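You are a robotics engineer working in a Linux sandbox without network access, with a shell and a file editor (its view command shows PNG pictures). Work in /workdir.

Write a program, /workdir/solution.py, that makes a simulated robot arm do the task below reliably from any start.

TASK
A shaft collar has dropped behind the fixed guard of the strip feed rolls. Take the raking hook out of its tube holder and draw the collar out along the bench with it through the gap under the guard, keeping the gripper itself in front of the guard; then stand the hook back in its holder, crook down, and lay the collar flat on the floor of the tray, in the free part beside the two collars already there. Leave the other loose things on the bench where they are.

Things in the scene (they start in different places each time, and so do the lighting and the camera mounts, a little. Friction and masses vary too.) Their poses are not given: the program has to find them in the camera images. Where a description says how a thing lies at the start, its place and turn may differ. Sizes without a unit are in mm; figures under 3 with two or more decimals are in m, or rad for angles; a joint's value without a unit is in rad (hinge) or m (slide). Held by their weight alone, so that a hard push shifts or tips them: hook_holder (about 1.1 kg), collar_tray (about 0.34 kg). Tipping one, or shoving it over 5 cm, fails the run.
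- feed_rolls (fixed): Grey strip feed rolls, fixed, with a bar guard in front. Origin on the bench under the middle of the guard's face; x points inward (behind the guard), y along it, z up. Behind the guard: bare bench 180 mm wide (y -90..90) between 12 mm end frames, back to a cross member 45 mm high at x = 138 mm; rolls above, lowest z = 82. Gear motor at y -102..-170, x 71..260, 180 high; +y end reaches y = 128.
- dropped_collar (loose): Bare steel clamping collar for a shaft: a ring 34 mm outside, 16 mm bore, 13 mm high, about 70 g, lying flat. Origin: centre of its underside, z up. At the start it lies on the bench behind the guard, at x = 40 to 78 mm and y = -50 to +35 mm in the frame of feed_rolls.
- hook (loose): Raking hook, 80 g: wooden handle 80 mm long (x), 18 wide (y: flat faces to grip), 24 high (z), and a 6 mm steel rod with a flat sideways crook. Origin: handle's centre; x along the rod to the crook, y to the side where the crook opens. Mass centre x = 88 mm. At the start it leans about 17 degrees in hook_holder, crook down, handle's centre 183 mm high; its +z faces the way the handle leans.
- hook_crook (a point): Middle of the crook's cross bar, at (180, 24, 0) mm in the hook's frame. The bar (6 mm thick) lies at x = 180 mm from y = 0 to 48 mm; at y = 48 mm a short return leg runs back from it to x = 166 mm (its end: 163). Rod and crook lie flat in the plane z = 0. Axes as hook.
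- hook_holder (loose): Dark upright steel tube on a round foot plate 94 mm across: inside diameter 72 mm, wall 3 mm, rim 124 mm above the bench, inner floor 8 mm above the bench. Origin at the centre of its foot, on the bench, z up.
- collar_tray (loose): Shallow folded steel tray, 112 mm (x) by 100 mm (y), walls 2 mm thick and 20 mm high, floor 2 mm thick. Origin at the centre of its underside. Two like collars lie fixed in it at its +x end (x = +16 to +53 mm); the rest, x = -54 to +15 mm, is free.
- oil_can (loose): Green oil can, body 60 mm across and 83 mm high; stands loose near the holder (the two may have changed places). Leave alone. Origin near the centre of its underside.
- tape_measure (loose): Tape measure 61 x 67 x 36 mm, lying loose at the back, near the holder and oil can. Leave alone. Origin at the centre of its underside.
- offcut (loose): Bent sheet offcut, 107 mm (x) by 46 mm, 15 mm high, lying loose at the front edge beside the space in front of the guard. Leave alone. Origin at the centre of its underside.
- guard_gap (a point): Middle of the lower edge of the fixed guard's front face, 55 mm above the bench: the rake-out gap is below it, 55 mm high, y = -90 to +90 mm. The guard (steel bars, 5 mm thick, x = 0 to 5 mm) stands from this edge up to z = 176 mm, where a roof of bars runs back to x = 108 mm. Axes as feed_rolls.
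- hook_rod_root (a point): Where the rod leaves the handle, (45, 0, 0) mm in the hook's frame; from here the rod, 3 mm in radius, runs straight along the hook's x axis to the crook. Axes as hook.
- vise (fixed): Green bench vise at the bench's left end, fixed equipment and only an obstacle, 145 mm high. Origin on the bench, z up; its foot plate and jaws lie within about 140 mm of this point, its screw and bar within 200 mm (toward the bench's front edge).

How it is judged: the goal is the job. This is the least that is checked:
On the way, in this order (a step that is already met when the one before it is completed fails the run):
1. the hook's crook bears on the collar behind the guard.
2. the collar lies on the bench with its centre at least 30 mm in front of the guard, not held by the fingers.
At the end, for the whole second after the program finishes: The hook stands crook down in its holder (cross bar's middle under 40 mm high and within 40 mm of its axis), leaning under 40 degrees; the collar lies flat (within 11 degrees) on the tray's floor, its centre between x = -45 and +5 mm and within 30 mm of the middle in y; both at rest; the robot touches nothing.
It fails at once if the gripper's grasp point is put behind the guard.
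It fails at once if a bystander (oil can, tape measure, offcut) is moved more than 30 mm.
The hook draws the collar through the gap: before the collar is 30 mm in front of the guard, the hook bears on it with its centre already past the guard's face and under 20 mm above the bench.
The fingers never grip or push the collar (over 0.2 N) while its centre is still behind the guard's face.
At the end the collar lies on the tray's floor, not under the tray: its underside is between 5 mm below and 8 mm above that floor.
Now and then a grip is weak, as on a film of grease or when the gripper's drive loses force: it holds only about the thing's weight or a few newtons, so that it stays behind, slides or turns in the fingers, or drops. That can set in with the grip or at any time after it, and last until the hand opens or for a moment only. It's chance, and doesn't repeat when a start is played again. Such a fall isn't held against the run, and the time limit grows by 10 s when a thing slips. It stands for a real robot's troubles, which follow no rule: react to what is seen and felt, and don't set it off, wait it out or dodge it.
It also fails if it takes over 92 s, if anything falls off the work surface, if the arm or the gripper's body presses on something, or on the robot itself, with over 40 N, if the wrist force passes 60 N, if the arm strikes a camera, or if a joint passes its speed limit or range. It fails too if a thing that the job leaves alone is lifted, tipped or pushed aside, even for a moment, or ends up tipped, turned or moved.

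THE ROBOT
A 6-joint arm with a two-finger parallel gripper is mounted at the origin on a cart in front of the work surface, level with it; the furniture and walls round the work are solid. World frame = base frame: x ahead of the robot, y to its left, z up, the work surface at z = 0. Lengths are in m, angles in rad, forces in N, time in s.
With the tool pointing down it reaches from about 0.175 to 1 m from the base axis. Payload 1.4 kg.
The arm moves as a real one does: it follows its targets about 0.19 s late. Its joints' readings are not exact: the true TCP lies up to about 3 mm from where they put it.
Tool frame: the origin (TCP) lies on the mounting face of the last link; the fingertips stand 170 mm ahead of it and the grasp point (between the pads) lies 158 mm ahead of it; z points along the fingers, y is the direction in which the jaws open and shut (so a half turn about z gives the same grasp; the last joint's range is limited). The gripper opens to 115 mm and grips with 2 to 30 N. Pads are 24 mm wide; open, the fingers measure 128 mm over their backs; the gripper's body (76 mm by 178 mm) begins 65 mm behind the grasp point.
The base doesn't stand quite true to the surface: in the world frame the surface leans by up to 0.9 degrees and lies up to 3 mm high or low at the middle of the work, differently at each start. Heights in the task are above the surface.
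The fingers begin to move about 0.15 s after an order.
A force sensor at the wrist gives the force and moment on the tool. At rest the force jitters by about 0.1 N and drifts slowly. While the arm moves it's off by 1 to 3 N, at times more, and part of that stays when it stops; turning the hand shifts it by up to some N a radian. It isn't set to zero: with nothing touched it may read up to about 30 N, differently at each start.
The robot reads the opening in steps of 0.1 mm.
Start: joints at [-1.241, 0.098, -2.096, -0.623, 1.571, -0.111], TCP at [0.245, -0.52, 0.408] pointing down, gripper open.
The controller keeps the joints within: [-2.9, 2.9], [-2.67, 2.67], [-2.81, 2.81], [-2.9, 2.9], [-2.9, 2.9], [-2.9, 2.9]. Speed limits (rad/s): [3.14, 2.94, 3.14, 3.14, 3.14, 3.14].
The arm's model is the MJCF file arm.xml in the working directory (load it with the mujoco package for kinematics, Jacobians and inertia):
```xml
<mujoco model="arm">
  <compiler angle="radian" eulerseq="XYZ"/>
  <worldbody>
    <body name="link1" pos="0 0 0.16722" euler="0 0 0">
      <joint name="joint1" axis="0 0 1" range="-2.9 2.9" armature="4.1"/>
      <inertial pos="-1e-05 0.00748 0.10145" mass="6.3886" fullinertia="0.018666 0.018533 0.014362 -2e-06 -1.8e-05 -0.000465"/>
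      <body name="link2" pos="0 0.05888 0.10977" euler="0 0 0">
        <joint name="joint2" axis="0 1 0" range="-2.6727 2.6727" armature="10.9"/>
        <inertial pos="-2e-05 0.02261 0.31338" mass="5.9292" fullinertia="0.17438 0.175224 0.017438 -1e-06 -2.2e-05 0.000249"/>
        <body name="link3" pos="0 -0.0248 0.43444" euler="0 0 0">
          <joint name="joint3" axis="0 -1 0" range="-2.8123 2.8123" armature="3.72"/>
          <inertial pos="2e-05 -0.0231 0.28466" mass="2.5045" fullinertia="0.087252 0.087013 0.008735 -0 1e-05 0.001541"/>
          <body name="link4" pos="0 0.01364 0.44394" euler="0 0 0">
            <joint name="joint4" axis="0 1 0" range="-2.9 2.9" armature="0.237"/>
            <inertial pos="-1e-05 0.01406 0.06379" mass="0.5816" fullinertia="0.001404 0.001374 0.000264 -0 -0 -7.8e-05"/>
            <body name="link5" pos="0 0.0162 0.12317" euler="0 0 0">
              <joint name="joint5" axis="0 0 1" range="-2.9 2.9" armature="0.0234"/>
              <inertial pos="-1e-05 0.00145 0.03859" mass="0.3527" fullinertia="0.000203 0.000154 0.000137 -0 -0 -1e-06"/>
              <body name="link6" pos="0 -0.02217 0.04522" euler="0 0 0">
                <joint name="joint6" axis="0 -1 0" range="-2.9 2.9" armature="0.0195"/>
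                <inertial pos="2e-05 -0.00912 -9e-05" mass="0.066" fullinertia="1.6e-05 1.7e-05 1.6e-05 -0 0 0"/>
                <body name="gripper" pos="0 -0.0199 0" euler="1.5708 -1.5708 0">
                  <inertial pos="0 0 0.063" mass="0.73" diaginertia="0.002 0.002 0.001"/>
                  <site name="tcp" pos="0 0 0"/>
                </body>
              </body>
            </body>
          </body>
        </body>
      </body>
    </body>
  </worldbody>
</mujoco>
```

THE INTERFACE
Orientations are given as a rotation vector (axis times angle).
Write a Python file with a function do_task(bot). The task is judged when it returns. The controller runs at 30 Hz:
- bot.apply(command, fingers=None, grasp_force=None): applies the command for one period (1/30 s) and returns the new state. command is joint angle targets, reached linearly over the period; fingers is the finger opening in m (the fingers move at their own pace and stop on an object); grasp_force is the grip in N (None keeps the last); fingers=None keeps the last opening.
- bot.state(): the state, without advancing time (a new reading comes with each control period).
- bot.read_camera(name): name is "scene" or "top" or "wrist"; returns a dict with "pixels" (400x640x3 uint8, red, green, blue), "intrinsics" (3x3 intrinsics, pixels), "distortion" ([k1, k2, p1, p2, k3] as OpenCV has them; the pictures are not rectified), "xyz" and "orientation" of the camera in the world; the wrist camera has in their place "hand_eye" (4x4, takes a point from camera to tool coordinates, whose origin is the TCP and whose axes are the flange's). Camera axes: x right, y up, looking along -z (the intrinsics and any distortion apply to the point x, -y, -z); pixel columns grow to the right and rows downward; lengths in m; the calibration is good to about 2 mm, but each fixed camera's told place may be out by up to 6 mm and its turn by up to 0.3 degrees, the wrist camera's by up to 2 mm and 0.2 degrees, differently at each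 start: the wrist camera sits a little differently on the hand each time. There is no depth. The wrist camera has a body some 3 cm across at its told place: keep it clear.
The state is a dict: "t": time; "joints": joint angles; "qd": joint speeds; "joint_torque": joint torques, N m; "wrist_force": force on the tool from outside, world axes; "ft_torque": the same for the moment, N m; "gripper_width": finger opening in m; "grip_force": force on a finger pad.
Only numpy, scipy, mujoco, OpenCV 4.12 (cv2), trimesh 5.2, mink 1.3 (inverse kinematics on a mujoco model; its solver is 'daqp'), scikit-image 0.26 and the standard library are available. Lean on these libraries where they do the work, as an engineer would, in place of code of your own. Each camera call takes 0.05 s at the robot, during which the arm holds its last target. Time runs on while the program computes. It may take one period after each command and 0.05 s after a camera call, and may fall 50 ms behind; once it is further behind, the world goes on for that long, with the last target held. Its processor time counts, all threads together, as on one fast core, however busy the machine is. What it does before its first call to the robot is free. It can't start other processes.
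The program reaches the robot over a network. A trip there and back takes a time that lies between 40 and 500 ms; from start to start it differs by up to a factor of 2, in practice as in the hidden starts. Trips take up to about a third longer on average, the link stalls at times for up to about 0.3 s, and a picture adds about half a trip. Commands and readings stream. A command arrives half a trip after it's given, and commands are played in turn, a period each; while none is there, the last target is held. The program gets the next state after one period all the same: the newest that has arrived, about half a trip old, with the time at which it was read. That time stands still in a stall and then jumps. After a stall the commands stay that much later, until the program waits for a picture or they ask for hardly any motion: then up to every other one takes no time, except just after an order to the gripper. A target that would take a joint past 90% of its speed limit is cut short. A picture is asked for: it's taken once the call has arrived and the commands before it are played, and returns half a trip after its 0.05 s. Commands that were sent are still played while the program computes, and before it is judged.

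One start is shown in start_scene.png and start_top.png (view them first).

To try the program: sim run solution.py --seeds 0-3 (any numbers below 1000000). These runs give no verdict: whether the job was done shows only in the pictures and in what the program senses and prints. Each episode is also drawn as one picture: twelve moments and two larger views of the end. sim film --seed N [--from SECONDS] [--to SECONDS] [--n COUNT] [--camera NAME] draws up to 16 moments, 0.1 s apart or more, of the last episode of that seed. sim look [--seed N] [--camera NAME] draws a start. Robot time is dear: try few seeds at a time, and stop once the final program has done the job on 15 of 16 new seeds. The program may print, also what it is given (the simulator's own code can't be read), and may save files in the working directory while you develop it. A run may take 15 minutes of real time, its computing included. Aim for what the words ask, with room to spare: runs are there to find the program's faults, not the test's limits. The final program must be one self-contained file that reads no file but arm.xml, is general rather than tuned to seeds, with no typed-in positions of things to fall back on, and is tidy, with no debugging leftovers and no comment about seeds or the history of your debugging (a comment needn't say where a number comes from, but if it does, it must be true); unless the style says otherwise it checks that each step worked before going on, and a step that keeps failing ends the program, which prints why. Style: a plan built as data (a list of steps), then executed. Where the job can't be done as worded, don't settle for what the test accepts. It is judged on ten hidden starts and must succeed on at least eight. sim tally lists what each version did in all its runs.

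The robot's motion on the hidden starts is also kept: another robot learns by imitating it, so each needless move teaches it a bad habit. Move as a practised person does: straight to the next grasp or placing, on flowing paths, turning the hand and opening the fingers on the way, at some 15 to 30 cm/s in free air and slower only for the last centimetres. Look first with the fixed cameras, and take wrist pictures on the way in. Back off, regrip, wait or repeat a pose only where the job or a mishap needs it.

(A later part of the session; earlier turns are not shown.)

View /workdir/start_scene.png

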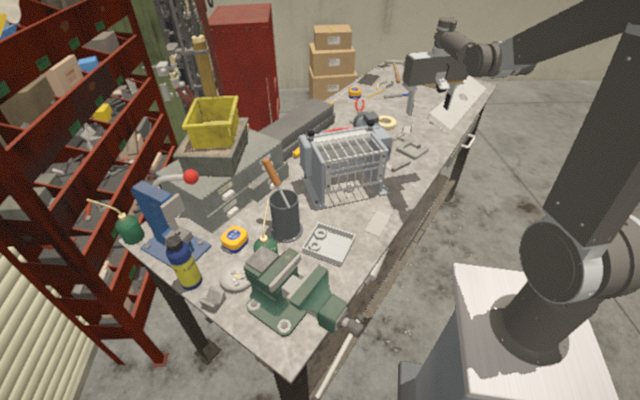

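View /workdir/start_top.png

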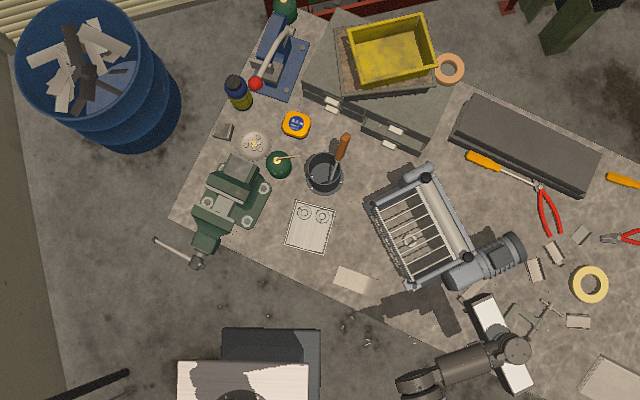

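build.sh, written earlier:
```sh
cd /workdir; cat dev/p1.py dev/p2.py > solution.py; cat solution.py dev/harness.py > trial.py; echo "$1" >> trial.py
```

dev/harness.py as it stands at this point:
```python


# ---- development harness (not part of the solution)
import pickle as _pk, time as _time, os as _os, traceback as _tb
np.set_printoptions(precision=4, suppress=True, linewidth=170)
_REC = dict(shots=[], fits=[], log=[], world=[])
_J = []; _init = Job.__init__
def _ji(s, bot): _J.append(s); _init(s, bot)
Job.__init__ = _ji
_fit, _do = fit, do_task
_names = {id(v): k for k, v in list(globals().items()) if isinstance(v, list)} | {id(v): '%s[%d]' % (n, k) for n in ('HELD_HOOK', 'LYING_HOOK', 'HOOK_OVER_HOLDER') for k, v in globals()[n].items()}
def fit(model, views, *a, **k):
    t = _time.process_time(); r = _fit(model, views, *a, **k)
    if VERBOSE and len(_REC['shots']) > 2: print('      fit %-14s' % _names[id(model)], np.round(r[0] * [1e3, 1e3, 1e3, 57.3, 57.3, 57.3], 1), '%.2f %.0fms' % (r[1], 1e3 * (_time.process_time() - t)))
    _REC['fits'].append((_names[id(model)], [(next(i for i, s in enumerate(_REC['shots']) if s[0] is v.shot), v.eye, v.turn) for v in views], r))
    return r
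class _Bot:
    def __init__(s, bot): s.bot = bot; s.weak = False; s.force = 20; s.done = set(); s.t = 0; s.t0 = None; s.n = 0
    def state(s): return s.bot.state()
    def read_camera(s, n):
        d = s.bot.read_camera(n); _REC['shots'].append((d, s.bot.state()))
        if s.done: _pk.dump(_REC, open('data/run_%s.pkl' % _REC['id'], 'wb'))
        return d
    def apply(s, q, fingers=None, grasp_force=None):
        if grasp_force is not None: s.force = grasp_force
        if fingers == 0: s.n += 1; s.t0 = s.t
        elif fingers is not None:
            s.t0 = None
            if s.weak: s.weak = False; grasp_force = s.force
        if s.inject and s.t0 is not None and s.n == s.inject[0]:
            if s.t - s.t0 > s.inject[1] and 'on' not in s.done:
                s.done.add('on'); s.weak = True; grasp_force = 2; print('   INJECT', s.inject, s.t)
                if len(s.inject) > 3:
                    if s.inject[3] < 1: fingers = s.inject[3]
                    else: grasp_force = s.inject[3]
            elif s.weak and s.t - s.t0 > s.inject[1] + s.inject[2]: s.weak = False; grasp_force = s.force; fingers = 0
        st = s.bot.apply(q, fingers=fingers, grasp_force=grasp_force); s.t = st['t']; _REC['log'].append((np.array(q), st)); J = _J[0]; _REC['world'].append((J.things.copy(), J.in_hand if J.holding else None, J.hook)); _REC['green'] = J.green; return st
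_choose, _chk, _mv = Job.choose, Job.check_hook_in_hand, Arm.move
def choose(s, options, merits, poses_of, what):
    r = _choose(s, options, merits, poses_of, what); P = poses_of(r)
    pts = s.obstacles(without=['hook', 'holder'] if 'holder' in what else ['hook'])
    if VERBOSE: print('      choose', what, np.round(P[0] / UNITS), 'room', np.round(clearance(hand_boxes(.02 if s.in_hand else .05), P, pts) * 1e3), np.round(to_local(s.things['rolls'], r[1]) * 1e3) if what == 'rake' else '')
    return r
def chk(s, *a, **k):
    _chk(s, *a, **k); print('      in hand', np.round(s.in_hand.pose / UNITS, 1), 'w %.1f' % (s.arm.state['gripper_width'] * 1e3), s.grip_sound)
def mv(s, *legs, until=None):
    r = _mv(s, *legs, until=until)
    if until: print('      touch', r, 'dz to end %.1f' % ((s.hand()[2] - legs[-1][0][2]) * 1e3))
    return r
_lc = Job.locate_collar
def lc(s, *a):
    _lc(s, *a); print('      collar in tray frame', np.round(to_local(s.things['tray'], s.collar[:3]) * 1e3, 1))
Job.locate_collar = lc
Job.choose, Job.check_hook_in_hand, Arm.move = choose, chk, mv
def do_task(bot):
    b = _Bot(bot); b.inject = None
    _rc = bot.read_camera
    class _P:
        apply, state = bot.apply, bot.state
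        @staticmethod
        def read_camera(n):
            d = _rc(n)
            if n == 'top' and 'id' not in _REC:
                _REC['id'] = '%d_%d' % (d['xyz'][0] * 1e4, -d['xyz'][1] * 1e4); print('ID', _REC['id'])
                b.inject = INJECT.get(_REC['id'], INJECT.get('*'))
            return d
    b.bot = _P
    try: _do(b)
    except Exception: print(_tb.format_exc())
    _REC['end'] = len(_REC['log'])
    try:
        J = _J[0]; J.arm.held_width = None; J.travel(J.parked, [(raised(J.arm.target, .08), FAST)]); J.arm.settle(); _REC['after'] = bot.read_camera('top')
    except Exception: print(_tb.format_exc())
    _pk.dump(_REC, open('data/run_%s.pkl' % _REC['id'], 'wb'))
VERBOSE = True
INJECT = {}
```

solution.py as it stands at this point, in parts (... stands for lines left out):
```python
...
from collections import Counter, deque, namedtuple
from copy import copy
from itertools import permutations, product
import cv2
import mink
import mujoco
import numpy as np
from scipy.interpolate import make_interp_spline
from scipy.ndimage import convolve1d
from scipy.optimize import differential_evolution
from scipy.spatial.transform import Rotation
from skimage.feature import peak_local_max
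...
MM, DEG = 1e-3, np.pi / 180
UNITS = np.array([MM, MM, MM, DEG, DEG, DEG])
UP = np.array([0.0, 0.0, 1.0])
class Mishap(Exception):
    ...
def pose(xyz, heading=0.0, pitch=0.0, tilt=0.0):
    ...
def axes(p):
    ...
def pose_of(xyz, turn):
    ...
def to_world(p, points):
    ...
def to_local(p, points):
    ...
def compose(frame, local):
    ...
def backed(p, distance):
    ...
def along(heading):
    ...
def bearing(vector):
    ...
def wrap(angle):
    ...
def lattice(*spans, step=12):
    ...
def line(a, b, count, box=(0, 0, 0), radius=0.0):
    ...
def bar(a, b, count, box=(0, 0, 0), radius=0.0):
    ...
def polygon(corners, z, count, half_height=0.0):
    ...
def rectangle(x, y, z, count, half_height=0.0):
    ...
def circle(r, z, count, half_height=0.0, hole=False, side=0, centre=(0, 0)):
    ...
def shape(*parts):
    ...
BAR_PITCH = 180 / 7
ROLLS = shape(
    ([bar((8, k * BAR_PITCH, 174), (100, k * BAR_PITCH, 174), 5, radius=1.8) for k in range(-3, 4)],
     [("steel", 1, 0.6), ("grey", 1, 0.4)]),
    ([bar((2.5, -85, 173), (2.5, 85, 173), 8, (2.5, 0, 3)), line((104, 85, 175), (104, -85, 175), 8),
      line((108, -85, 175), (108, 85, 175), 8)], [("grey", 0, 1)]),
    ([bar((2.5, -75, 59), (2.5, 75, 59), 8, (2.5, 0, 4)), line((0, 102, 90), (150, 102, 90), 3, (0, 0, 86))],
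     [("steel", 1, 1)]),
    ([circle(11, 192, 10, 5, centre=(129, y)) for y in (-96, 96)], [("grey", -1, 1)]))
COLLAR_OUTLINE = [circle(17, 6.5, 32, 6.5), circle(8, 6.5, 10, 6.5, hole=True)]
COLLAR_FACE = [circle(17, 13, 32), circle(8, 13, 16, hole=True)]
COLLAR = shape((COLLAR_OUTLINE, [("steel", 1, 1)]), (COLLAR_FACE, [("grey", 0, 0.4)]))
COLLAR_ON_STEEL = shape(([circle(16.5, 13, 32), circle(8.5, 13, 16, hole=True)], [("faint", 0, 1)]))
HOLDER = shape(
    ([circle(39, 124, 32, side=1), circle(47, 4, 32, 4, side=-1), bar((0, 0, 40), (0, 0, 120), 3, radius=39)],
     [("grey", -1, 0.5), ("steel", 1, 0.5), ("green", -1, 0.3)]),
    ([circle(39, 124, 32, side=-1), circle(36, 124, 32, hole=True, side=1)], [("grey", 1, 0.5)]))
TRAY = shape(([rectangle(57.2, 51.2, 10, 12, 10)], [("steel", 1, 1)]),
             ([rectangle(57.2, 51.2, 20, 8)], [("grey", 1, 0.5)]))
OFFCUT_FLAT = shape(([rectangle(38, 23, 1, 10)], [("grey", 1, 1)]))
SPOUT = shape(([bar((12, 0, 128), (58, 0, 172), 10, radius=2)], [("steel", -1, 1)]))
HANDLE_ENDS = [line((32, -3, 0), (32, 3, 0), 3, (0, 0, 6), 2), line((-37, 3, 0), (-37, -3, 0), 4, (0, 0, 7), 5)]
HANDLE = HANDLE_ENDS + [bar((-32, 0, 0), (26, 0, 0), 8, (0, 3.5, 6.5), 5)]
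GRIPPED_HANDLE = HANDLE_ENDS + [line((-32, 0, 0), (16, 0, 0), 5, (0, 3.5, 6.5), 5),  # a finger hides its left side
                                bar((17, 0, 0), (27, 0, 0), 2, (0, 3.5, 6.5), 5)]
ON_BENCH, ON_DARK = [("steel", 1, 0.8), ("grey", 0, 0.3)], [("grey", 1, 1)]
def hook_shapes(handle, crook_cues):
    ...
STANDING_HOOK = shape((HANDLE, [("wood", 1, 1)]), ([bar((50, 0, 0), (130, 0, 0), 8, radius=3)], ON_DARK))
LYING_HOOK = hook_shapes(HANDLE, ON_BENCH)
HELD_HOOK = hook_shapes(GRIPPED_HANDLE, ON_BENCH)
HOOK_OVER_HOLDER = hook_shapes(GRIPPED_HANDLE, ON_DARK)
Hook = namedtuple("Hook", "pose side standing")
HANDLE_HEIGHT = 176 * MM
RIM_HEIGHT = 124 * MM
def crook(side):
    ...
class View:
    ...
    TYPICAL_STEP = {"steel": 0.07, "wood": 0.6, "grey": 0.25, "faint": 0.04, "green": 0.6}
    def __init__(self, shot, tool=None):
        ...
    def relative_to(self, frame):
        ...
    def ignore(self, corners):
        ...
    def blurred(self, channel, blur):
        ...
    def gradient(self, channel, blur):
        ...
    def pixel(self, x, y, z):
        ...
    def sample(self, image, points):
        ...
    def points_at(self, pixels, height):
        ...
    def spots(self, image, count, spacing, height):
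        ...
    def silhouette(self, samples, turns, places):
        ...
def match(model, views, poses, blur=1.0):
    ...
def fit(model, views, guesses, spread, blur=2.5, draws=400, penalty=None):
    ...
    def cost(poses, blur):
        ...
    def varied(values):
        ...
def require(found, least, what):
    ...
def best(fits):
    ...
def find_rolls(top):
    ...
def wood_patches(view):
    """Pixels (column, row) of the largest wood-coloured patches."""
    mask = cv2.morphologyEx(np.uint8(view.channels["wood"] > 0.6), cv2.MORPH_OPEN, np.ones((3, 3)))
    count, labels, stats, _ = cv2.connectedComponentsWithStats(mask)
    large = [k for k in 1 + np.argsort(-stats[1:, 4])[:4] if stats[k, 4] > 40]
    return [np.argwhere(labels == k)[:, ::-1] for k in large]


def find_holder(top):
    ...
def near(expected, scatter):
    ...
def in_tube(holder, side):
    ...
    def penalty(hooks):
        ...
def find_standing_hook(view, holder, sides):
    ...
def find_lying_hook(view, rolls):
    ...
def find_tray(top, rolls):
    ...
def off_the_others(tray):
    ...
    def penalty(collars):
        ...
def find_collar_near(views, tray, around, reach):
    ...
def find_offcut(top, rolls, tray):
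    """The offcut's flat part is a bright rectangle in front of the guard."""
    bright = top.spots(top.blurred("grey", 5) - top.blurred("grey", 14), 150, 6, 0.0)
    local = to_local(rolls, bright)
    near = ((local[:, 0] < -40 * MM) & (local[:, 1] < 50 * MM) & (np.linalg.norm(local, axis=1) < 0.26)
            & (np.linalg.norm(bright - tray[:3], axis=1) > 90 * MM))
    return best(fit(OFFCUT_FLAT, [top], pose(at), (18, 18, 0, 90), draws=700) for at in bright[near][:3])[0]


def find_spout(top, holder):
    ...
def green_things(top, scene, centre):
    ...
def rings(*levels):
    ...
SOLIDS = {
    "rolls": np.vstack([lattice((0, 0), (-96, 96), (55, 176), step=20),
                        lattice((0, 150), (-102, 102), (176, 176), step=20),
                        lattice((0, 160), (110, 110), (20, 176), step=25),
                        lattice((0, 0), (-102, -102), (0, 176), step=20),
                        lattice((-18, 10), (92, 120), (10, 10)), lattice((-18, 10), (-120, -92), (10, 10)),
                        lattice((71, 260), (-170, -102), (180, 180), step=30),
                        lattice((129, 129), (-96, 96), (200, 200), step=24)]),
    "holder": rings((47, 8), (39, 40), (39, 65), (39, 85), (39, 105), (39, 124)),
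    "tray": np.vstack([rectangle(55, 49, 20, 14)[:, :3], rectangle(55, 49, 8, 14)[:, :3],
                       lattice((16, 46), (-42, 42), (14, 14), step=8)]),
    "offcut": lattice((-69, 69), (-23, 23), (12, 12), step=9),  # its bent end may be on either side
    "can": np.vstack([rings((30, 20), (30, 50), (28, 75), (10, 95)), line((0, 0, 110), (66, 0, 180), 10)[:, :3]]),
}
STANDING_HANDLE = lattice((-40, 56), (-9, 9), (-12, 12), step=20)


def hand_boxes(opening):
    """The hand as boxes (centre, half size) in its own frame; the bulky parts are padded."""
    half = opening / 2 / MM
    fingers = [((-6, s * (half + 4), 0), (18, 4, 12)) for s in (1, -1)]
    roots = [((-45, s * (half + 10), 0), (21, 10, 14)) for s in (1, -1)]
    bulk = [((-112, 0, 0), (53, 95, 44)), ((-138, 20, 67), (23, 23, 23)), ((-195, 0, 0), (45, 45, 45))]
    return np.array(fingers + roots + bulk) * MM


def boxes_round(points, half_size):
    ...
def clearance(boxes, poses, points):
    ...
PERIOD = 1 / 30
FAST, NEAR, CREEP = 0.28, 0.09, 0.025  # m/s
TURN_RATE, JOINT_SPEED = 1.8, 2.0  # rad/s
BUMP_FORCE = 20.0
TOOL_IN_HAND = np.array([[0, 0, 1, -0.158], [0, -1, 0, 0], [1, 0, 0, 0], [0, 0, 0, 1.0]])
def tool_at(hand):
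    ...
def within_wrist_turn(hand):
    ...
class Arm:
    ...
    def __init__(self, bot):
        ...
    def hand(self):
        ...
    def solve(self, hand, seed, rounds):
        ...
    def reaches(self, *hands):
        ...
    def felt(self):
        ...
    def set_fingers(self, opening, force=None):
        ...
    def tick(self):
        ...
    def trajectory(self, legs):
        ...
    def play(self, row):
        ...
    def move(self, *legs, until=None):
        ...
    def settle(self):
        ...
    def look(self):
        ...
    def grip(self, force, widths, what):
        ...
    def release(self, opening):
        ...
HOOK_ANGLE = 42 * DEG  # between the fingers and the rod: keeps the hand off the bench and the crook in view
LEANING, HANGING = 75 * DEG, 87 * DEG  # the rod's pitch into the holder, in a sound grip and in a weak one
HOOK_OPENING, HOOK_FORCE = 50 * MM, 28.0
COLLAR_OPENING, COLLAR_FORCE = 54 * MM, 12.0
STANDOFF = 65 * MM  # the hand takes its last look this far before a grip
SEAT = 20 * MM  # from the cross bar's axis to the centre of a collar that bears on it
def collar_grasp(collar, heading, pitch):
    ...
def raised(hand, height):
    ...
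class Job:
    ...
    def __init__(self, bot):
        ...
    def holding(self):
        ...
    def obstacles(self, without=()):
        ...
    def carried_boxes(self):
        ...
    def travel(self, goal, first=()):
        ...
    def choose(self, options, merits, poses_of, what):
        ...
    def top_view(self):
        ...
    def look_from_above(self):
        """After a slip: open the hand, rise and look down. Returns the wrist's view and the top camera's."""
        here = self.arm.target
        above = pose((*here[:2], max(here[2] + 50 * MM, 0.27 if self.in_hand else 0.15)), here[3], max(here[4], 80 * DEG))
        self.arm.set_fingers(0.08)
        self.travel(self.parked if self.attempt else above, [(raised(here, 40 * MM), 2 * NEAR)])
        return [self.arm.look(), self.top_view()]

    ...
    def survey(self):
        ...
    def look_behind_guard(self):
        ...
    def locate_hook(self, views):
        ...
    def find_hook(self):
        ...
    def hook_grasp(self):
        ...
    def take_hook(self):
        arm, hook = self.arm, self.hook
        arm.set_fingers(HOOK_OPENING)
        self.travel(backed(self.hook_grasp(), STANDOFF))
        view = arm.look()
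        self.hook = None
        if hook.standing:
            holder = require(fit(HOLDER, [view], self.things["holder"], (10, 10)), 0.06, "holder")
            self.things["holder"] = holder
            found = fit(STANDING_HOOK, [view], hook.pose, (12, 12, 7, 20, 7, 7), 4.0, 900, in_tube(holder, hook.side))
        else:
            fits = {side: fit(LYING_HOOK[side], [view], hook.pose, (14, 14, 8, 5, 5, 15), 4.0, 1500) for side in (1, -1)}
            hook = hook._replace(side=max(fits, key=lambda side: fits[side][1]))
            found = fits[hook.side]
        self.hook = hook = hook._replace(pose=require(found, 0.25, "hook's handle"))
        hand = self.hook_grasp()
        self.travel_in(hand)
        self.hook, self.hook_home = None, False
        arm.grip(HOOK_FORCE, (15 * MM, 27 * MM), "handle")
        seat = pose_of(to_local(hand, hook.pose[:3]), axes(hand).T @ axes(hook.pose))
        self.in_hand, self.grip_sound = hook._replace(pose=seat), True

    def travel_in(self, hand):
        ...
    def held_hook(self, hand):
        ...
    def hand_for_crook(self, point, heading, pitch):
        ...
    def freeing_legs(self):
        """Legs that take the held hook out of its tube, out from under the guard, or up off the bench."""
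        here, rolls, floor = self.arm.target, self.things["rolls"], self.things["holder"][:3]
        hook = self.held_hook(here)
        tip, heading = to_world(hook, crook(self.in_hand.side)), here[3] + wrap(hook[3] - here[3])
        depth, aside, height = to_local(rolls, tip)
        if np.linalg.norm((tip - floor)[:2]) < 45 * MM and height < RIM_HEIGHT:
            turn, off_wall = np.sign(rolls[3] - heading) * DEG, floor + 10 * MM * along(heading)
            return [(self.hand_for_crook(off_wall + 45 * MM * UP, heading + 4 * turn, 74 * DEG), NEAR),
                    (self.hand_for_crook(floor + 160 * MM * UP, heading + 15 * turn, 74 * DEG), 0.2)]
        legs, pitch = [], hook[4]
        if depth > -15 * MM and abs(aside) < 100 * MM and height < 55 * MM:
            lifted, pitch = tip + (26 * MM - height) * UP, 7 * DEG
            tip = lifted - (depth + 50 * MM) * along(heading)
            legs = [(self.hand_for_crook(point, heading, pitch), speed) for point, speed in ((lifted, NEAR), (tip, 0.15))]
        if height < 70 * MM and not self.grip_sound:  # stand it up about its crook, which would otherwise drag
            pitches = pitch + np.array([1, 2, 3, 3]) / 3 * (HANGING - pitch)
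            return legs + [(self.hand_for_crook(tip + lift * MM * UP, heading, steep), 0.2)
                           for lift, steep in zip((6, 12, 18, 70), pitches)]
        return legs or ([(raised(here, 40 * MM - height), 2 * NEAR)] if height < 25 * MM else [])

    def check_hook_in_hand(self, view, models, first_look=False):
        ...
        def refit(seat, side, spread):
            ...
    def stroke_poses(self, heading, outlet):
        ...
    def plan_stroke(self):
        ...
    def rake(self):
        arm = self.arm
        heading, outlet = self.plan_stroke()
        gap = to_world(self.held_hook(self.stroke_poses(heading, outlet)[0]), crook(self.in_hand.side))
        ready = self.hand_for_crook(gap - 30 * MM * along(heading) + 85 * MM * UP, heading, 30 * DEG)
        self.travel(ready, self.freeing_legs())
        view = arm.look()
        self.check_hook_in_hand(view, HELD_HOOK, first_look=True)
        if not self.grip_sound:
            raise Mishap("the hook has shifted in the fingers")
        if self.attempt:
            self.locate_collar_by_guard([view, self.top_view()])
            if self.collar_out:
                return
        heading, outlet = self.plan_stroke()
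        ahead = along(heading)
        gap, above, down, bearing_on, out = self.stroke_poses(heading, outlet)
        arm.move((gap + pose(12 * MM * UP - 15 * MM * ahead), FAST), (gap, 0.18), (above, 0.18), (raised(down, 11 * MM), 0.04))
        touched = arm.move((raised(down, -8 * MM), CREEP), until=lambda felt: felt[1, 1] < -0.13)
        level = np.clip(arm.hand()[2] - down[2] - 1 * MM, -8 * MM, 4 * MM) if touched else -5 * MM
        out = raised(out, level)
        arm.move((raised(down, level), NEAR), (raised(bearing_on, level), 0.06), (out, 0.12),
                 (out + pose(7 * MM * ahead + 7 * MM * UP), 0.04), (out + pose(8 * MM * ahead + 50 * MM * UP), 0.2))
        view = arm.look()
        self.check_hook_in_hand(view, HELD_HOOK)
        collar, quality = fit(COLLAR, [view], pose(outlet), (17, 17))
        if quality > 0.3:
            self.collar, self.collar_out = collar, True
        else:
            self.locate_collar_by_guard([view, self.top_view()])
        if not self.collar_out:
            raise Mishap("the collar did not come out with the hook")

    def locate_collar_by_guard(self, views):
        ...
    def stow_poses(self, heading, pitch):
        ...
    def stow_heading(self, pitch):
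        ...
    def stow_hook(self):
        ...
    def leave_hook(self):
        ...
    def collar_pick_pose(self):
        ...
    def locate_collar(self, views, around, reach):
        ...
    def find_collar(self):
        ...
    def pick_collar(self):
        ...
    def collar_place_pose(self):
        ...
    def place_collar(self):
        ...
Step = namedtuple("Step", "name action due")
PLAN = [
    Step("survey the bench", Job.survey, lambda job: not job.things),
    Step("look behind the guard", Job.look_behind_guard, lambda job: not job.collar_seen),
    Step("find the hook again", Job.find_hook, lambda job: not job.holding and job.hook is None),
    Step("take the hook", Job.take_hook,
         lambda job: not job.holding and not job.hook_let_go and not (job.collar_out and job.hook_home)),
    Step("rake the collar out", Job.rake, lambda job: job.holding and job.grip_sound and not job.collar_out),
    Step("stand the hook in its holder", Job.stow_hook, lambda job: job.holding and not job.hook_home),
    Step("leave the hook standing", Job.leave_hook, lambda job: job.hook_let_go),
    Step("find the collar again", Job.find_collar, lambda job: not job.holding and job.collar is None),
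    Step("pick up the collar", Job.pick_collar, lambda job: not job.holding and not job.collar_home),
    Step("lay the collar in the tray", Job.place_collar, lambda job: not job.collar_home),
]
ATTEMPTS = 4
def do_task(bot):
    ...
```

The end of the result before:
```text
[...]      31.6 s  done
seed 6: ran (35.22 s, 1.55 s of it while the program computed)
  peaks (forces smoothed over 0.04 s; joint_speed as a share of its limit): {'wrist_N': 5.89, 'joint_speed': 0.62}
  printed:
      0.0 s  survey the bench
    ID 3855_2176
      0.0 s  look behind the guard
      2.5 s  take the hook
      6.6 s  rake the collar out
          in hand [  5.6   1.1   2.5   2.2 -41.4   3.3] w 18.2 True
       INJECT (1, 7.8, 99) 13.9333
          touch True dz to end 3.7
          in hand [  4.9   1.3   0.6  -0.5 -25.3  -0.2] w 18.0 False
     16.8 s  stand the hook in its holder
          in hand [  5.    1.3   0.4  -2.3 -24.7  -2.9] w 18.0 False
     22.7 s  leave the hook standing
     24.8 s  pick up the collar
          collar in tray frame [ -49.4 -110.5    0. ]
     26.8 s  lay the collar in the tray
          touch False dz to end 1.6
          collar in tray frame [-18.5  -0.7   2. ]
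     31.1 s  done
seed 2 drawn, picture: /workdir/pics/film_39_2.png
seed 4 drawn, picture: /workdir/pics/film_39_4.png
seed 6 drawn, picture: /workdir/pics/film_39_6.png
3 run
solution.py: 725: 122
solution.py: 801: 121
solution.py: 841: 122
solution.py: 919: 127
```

```bash
cd /workdir && sim film --seed 6 --from 16.5 --to 24 --n 16 --camera scene; python dev/audit.py 3679_2161 4003_1915 3855_2176
```

```text
picture: /workdir/pics/part_3_6.png
3679_2161 grasp x max -19; hand/tray 13@28.2 hook/rolls 9@26.0 hook/holder 4@7.2 hook/tray 16@11.0 hook/offcut 16@11.1
4003_1915 grasp x max -17; hand/tray 13@28.2 hand/offcut 10@26.9 hook/rolls 11@13.9 hook/holder 5@7.5 hook/tray 11@16.7 hook/offcut 18@18.2
3855_2176 grasp x max -6; hand/tray 11@15.0 hand/green 19@28.9 hook/rolls 9@13.0 hook/holder 3@7.4 hook/tray 13@15.6
```

View /workdir/pics/part_3_6.png

View /tmp/audit.png

```bash
cd /workdir && cat dev/audit.py
```

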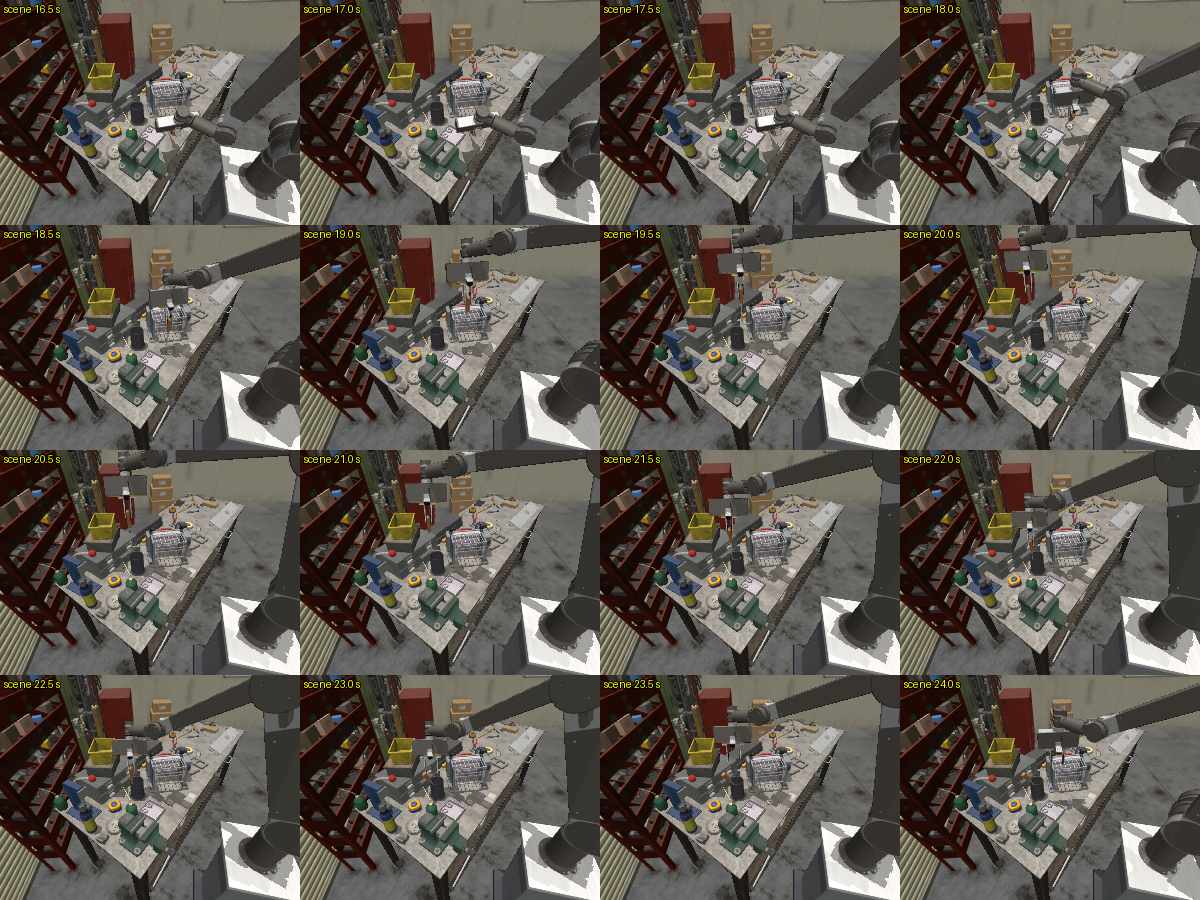

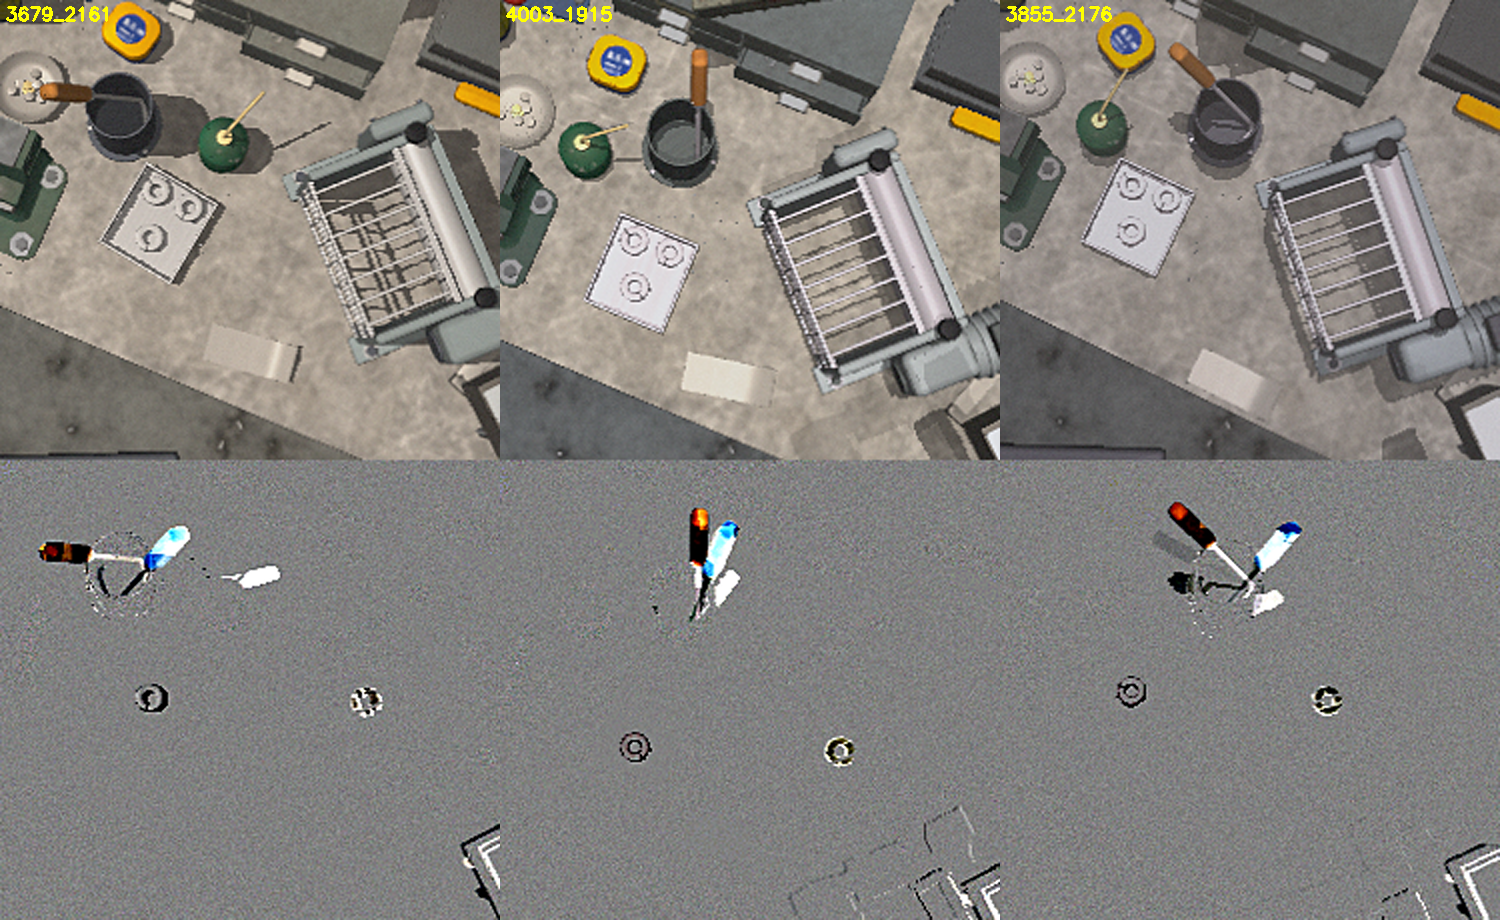

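```text
import sys,pickle;sys.path.insert(0,'/workdir');sys.path.insert(0,'/workdir/dev')
import solution;sys.modules["program"]=solution
from solution import *;import lib
ims=[]
for f in sys.argv[1:]:
    R=pickle.load(open(f'/workdir/data/run_{f}.pkl','rb'));m={};behind=-1
    for (q,s),(th,ih,hk) in list(zip(R['log'],R['world']))[:R['end']]:
        if not th:continue
        T=lib.fk(s['joints'])@np.linalg.inv(TOOL_IN_HAND);h=pose_of(T[:3,3],T[:3,:3]);B=hand_boxes(s['gripper_width']);B[-3:,1]-=.006
        parts={'hand':B};g=to_local(th['rolls'],h[:3])
        if abs(g[1])<.102:behind=max(behind,g[0])
        if ih:parts['hook']=boxes_round(to_world(ih.pose,np.vstack([lattice((40,177),(0,0),(0,0),step=6),lattice((177,177),(0,48),(0,0),step=6)*[1,ih.side,1]])),.003)
        O={n:to_world(p,SOLIDS[n]) for n,p in th.items()};O['green']=R['green']
        for a,b in parts.items():
            for n,p in O.items():
                c=clearance(b,h,p)[0]
                if c<m.get((a,n),(1,))[0]:m[a,n]=(c,s['t'])
    print(f,'grasp x max %.0f;'%(behind*1e3),' '.join('%s/%s %.0f@%.1f'%(*k,v[0]*1e3,v[1]) for k,v in m.items() if v[0]<.02))
    a=R['shots'][0][0]['pixels'].astype(int);b=R['after']['pixels'].astype(int)
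    d=np.clip(128+3*(b-a),0,255);im=np.vstack([b[95:325,230:480],d[95:325,230:480]]).astype('u1')[...,::-1];im=cv2.resize(im,None,fx=2,fy=2,interpolation=cv2.INTER_CUBIC);cv2.putText(im,f,(5,20),0,.6,(0,255,255),2);ims.append(im)
n=min(4,len(ims))
while len(ims)%n:ims.append(0*ims[0])
cv2.imwrite('/tmp/audit.png',np.vstack([np.hstack(ims[i:i+n]) for i in range(0,len(ims),n)]))
```

```bash
cd /workdir && python - <<'EOF'
exec(open('dev/e.py').read())
rep(P2, '''        above = pose((*here[:2], max(here[2] + 50 * MM, 0.27 if self.in_hand else 0.15)), here[3], max(here[4], 80 * DEG))
''', '''        height = max(here[2] + 50 * MM, 0.27 if self.in_hand else 0.15)
        above = pose((*here[:2], height), here[3], max(here[4], 80 * DEG))
''')
rep(P2, '''            fits = {side: fit(LYING_HOOK[side], [view], hook.pose, (14, 14, 8, 5, 5, 15), 4.0, 1500) for side in (1, -1)}
''', '''            fits = {side: fit(model, [view], hook.pose, (14, 14, 8, 5, 5, 15), 4.0, 1500)
                    for side, model in LYING_HOOK.items()}
''')
rep(P2, '''            legs = [(self.hand_for_crook(point, heading, pitch), speed) for point, speed in ((lifted, NEAR), (tip, 0.15))]
''', '''            legs = [(self.hand_for_crook(lifted, heading, pitch), NEAR),
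                    (self.hand_for_crook(tip, heading, pitch), 0.15)]
''')
rep(P2, '''        arm.move((gap + pose(12 * MM * UP - 15 * MM * ahead), FAST), (gap, 0.18), (above, 0.18), (raised(down, 11 * MM), 0.04))
''', '''        arm.move((gap + pose(12 * MM * UP - 15 * MM * ahead), FAST), (gap, 0.18), (above, 0.18),
                 (raised(down, 11 * MM), 0.04))
''')
rep(P1, "count, labels, stats, _ = cv2", "_, labels, stats, _ = cv2")
rep(P1, '''    near = ((local[:, 0] < -40 * MM) & (local[:, 1] < 50 * MM) & (np.linalg.norm(local, axis=1) < 0.26)
            & (np.linalg.norm(bright - tray[:3], axis=1) > 90 * MM))''', '''    likely = ((local[:, 0] < -40 * MM) & (local[:, 1] < 50 * MM) & (np.linalg.norm(local, axis=1) < 0.26)
              & (np.linalg.norm(bright - tray[:3], axis=1) > 90 * MM))''')
rep(P1, "bright[near][:3]", "bright[likely][:3]")
rep(P2, "def hand_boxes(opening):", "def hand_boxes(opening):")
EOF
sh dev/build.sh ""; awk 'length>120{print FILENAME": "FNR": "length}' solution.py
python - <<'EOF'
import ast,re,collections
src=open('/workdir/solution.py').read();t=ast.parse(src)
names=set()
for n in ast.walk(t):
    if isinstance(n,(ast.FunctionDef,ast.ClassDef)):names.add(n.name)
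    elif isinstance(n,ast.Name) and isinstance(n.ctx,ast.Store):names.add(n.id)
    elif isinstance(n,ast.Attribute) and isinstance(n.ctx,ast.Store):names.add(n.attr)
    elif isinstance(n,ast.alias):names.add(n.asname or n.name)
print([n for n in names if len(re.findall(r'\b'+n+r'\b',src))<2])
print(re.findall(r'.*\.shot.*',src))
EOF
```

```text
['do_task']
['        self.shot = shot']
```

```bash
cd /workdir && python - <<'EOF'
exec(open('dev/e.py').read())
rep(P1, "        self.shot = shot\n", "")
rep(H, "_fit, _do = fit, do_task\n", "_fit, _do = fit, do_task\n_vi = View.__init__\ndef _v(s, shot, tool=None): _vi(s, shot, tool); s.shot = shot\nView.__init__ = _v\n")
EOF
sh dev/build.sh "" && sim run solution.py --seeds 100-103 2>&1 | cut -c1-170
```

```text
seed 100: ran (31.76 s, 1.38 s of it while the program computed)
  peaks (forces smoothed over 0.04 s; joint_speed as a share of its limit): {'wrist_N': 6.11, 'joint_speed': 0.57}
  printed:
      0.0 s  survey the bench
      0.0 s  look behind the guard
      2.7 s  take the hook
      6.8 s  rake the collar out
     17.0 s  stand the hook in its holder
     21.9 s  leave the hook standing
     24.0 s  pick up the collar
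     25.9 s  lay the collar in the tray
     30.4 s  done
seed 101: ran (30.66 s, 1.33 s of it while the program computed)
  peaks (forces smoothed over 0.04 s; joint_speed as a share of its limit): {'wrist_N': 6.9, 'joint_speed': 0.62}
  printed:
      0.0 s  survey the bench
      0.0 s  look behind the guard
      2.5 s  take the hook
      6.8 s  rake the collar out
     15.8 s  stand the hook in its holder
     20.6 s  leave the hook standing
     22.9 s  pick up the collar
     24.8 s  lay the collar in the tray
     29.3 s  done
seed 102: ran (31.72 s, 1.45 s of it while the program computed)
  peaks (forces smoothed over 0.04 s; joint_speed as a share of its limit): {'wrist_N': 4.84, 'joint_speed': 0.61}
  printed:
      0.0 s  survey the bench
      0.0 s  look behind the guard
      2.5 s  take the hook
      6.8 s  rake the collar out
     17.2 s  stand the hook in its holder
     22.3 s  leave the hook standing
     24.4 s  pick up the collar
     26.2 s  lay the collar in the tray
     30.4 s  done
seed 103: ran (31.22 s, 1.14 s of it while the program computed)
  peaks (forces smoothed over 0.04 s; joint_speed as a share of its limit): {'wrist_N': 6.5, 'joint_speed': 0.62}
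  printed:
      0.0 s  survey the bench
      0.0 s  look behind the guard
      2.3 s  take the hook
      6.7 s  rake the collar out
     16.4 s  stand the hook in its holder
     21.4 s  leave the hook standing
     23.5 s  pick up the collar
     25.4 s  lay the collar in the tray
     29.9 s  done
seed 100 drawn, picture: /workdir/pics/film_43_100.png
seed 101 drawn, picture: /workdir/pics/film_43_101.png
seed 102 drawn, picture: /workdir/pics/film_43_102.png
seed 103 drawn, picture: /workdir/pics/film_43_103.png
4 run
```

View /workdir/pics/film_43_100.png

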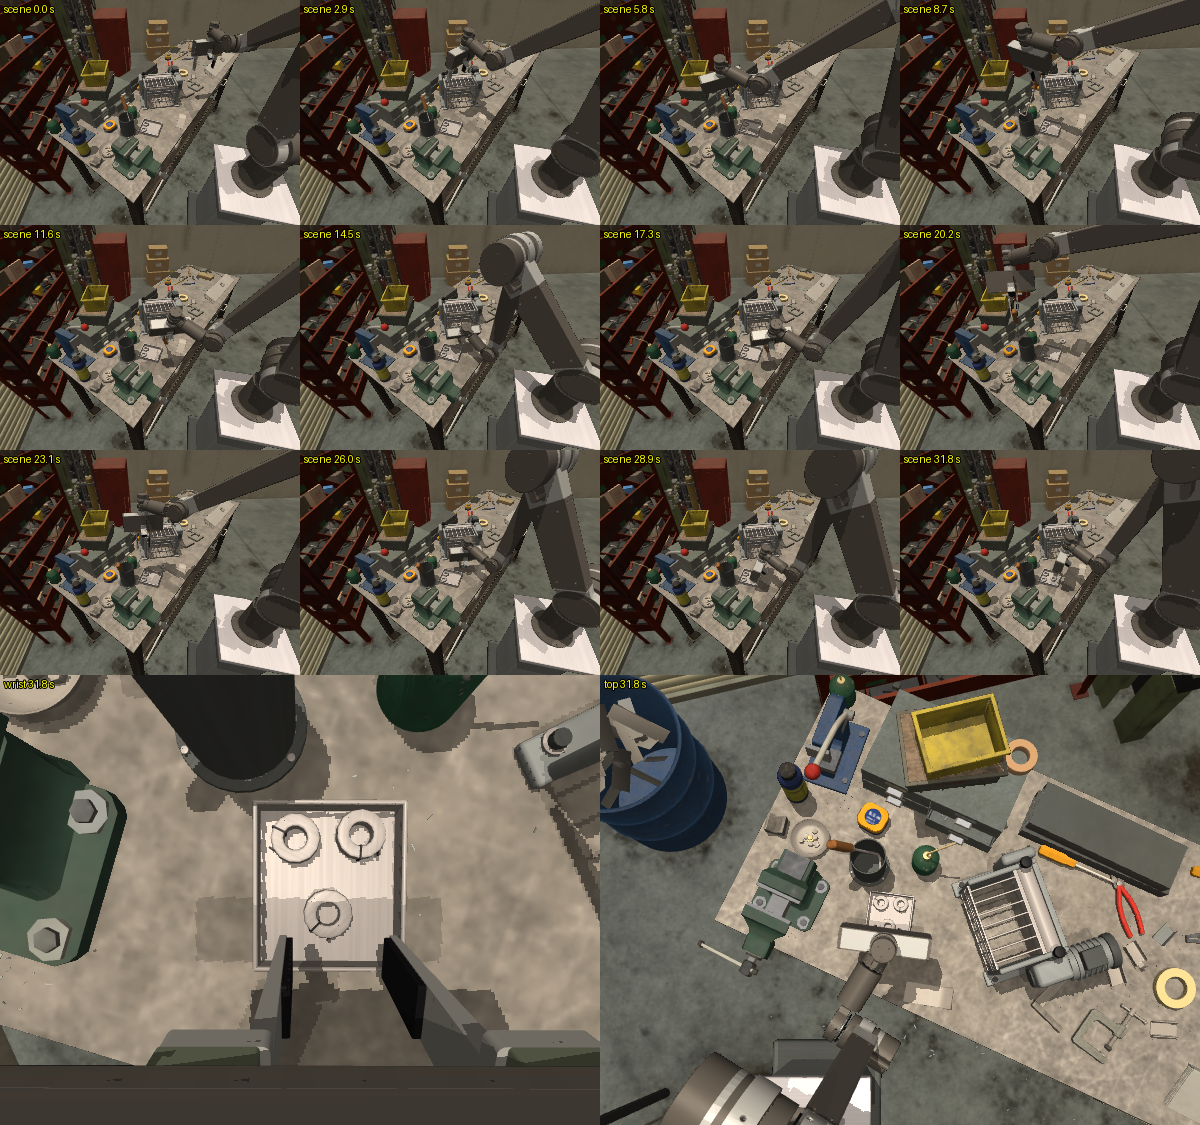

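```bash
cd /workdir && sim run solution.py --seeds 104-109 2>&1 | cut -c1-170 | grep -v -E "survey|printed"
```

```text
seed 104: ran (32.29 s, 1.26 s of it while the program computed)
  peaks (forces smoothed over 0.04 s; joint_speed as a share of its limit): {'wrist_N': 5.15, 'joint_speed': 0.61}
      0.0 s  look behind the guard
      2.6 s  take the hook
      7.0 s  rake the collar out
     17.2 s  stand the hook in its holder
     22.2 s  leave the hook standing
     24.4 s  pick up the collar
     26.5 s  lay the collar in the tray
     31.0 s  done
seed 105: ran (31.12 s, 0.97 s of it while the program computed)
  peaks (forces smoothed over 0.04 s; joint_speed as a share of its limit): {'wrist_N': 4.54, 'joint_speed': 0.6}
      0.0 s  look behind the guard
      2.4 s  take the hook
      6.7 s  rake the collar out
     16.3 s  stand the hook in its holder
     21.1 s  leave the hook standing
     23.1 s  pick up the collar
     25.2 s  lay the collar in the tray
     29.8 s  done
seed 106: ran (27.06 s, 1.22 s of it while the program computed)
  peaks (forces smoothed over 0.04 s; joint_speed as a share of its limit): {'wrist_N': 6.19, 'joint_speed': 0.63}
      0.0 s  look behind the guard
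      2.6 s  take the hook
      7.1 s  rake the collar out
     16.4 s  stand the hook in its holder
     21.3 s  leave the hook standing
     23.6 s  pick up the collar
     25.6 s  lay the collar in the tray
             failed: the arm cannot reach a pose to lay the collar down
     25.6 s  lay the collar in the tray
             failed: the arm cannot reach a pose to lay the collar down
     25.6 s  lay the collar in the tray
             failed: the arm cannot reach a pose to lay the collar down
     25.6 s  lay the collar in the tray
             failed: the arm cannot reach a pose to lay the collar down
    Giving up: 'lay the collar in the tray' failed 4 times, last because the arm cannot reach a pose to lay the collar down.
seed 107: ran (31.37 s, 1.5 s of it while the program computed)
  peaks (forces smoothed over 0.04 s; joint_speed as a share of its limit): {'wrist_N': 4.74, 'joint_speed': 0.62}
      0.0 s  look behind the guard
      2.5 s  take the hook
      6.6 s  rake the collar out
     16.7 s  stand the hook in its holder
     21.6 s  leave the hook standing
     23.6 s  pick up the collar
     25.6 s  lay the collar in the tray
     30.0 s  done
seed 108: ran (30.84 s, 1.12 s of it while the program computed)
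  peaks (forces smoothed over 0.04 s; joint_speed as a share of its limit): {'wrist_N': 4.48, 'joint_speed': 0.61}
      0.0 s  look behind the guard
      2.3 s  take the hook
      6.4 s  rake the collar out
     16.6 s  stand the hook in its holder
     21.2 s  leave the hook standing
     23.2 s  pick up the collar
     25.2 s  lay the collar in the tray
     29.5 s  done
seed 109: ran (31.77 s, 1.01 s of it while the program computed)
  peaks (forces smoothed over 0.04 s; joint_speed as a share of its limit): {'wrist_N': 11.55, 'joint_speed': 0.6}
      0.0 s  look behind the guard
      2.2 s  take the hook
      6.4 s  rake the collar out
     16.8 s  stand the hook in its holder
     21.7 s  leave the hook standing
     23.9 s  pick up the collar
     25.8 s  lay the collar in the tray
     30.4 s  done
seed 104 drawn, picture: /workdir/pics/film_49_104.png
seed 105 drawn, picture: /workdir/pics/film_49_105.png
seed 106 drawn, picture: /workdir/pics/film_49_106.png
seed 107 drawn, picture: /workdir/pics/film_49_107.png
seed 108 drawn, picture: /workdir/pics/film_49_108.png
seed 109 drawn, picture: /workdir/pics/film_49_109.png
6 run
```

View /workdir/pics/film_49_106.png

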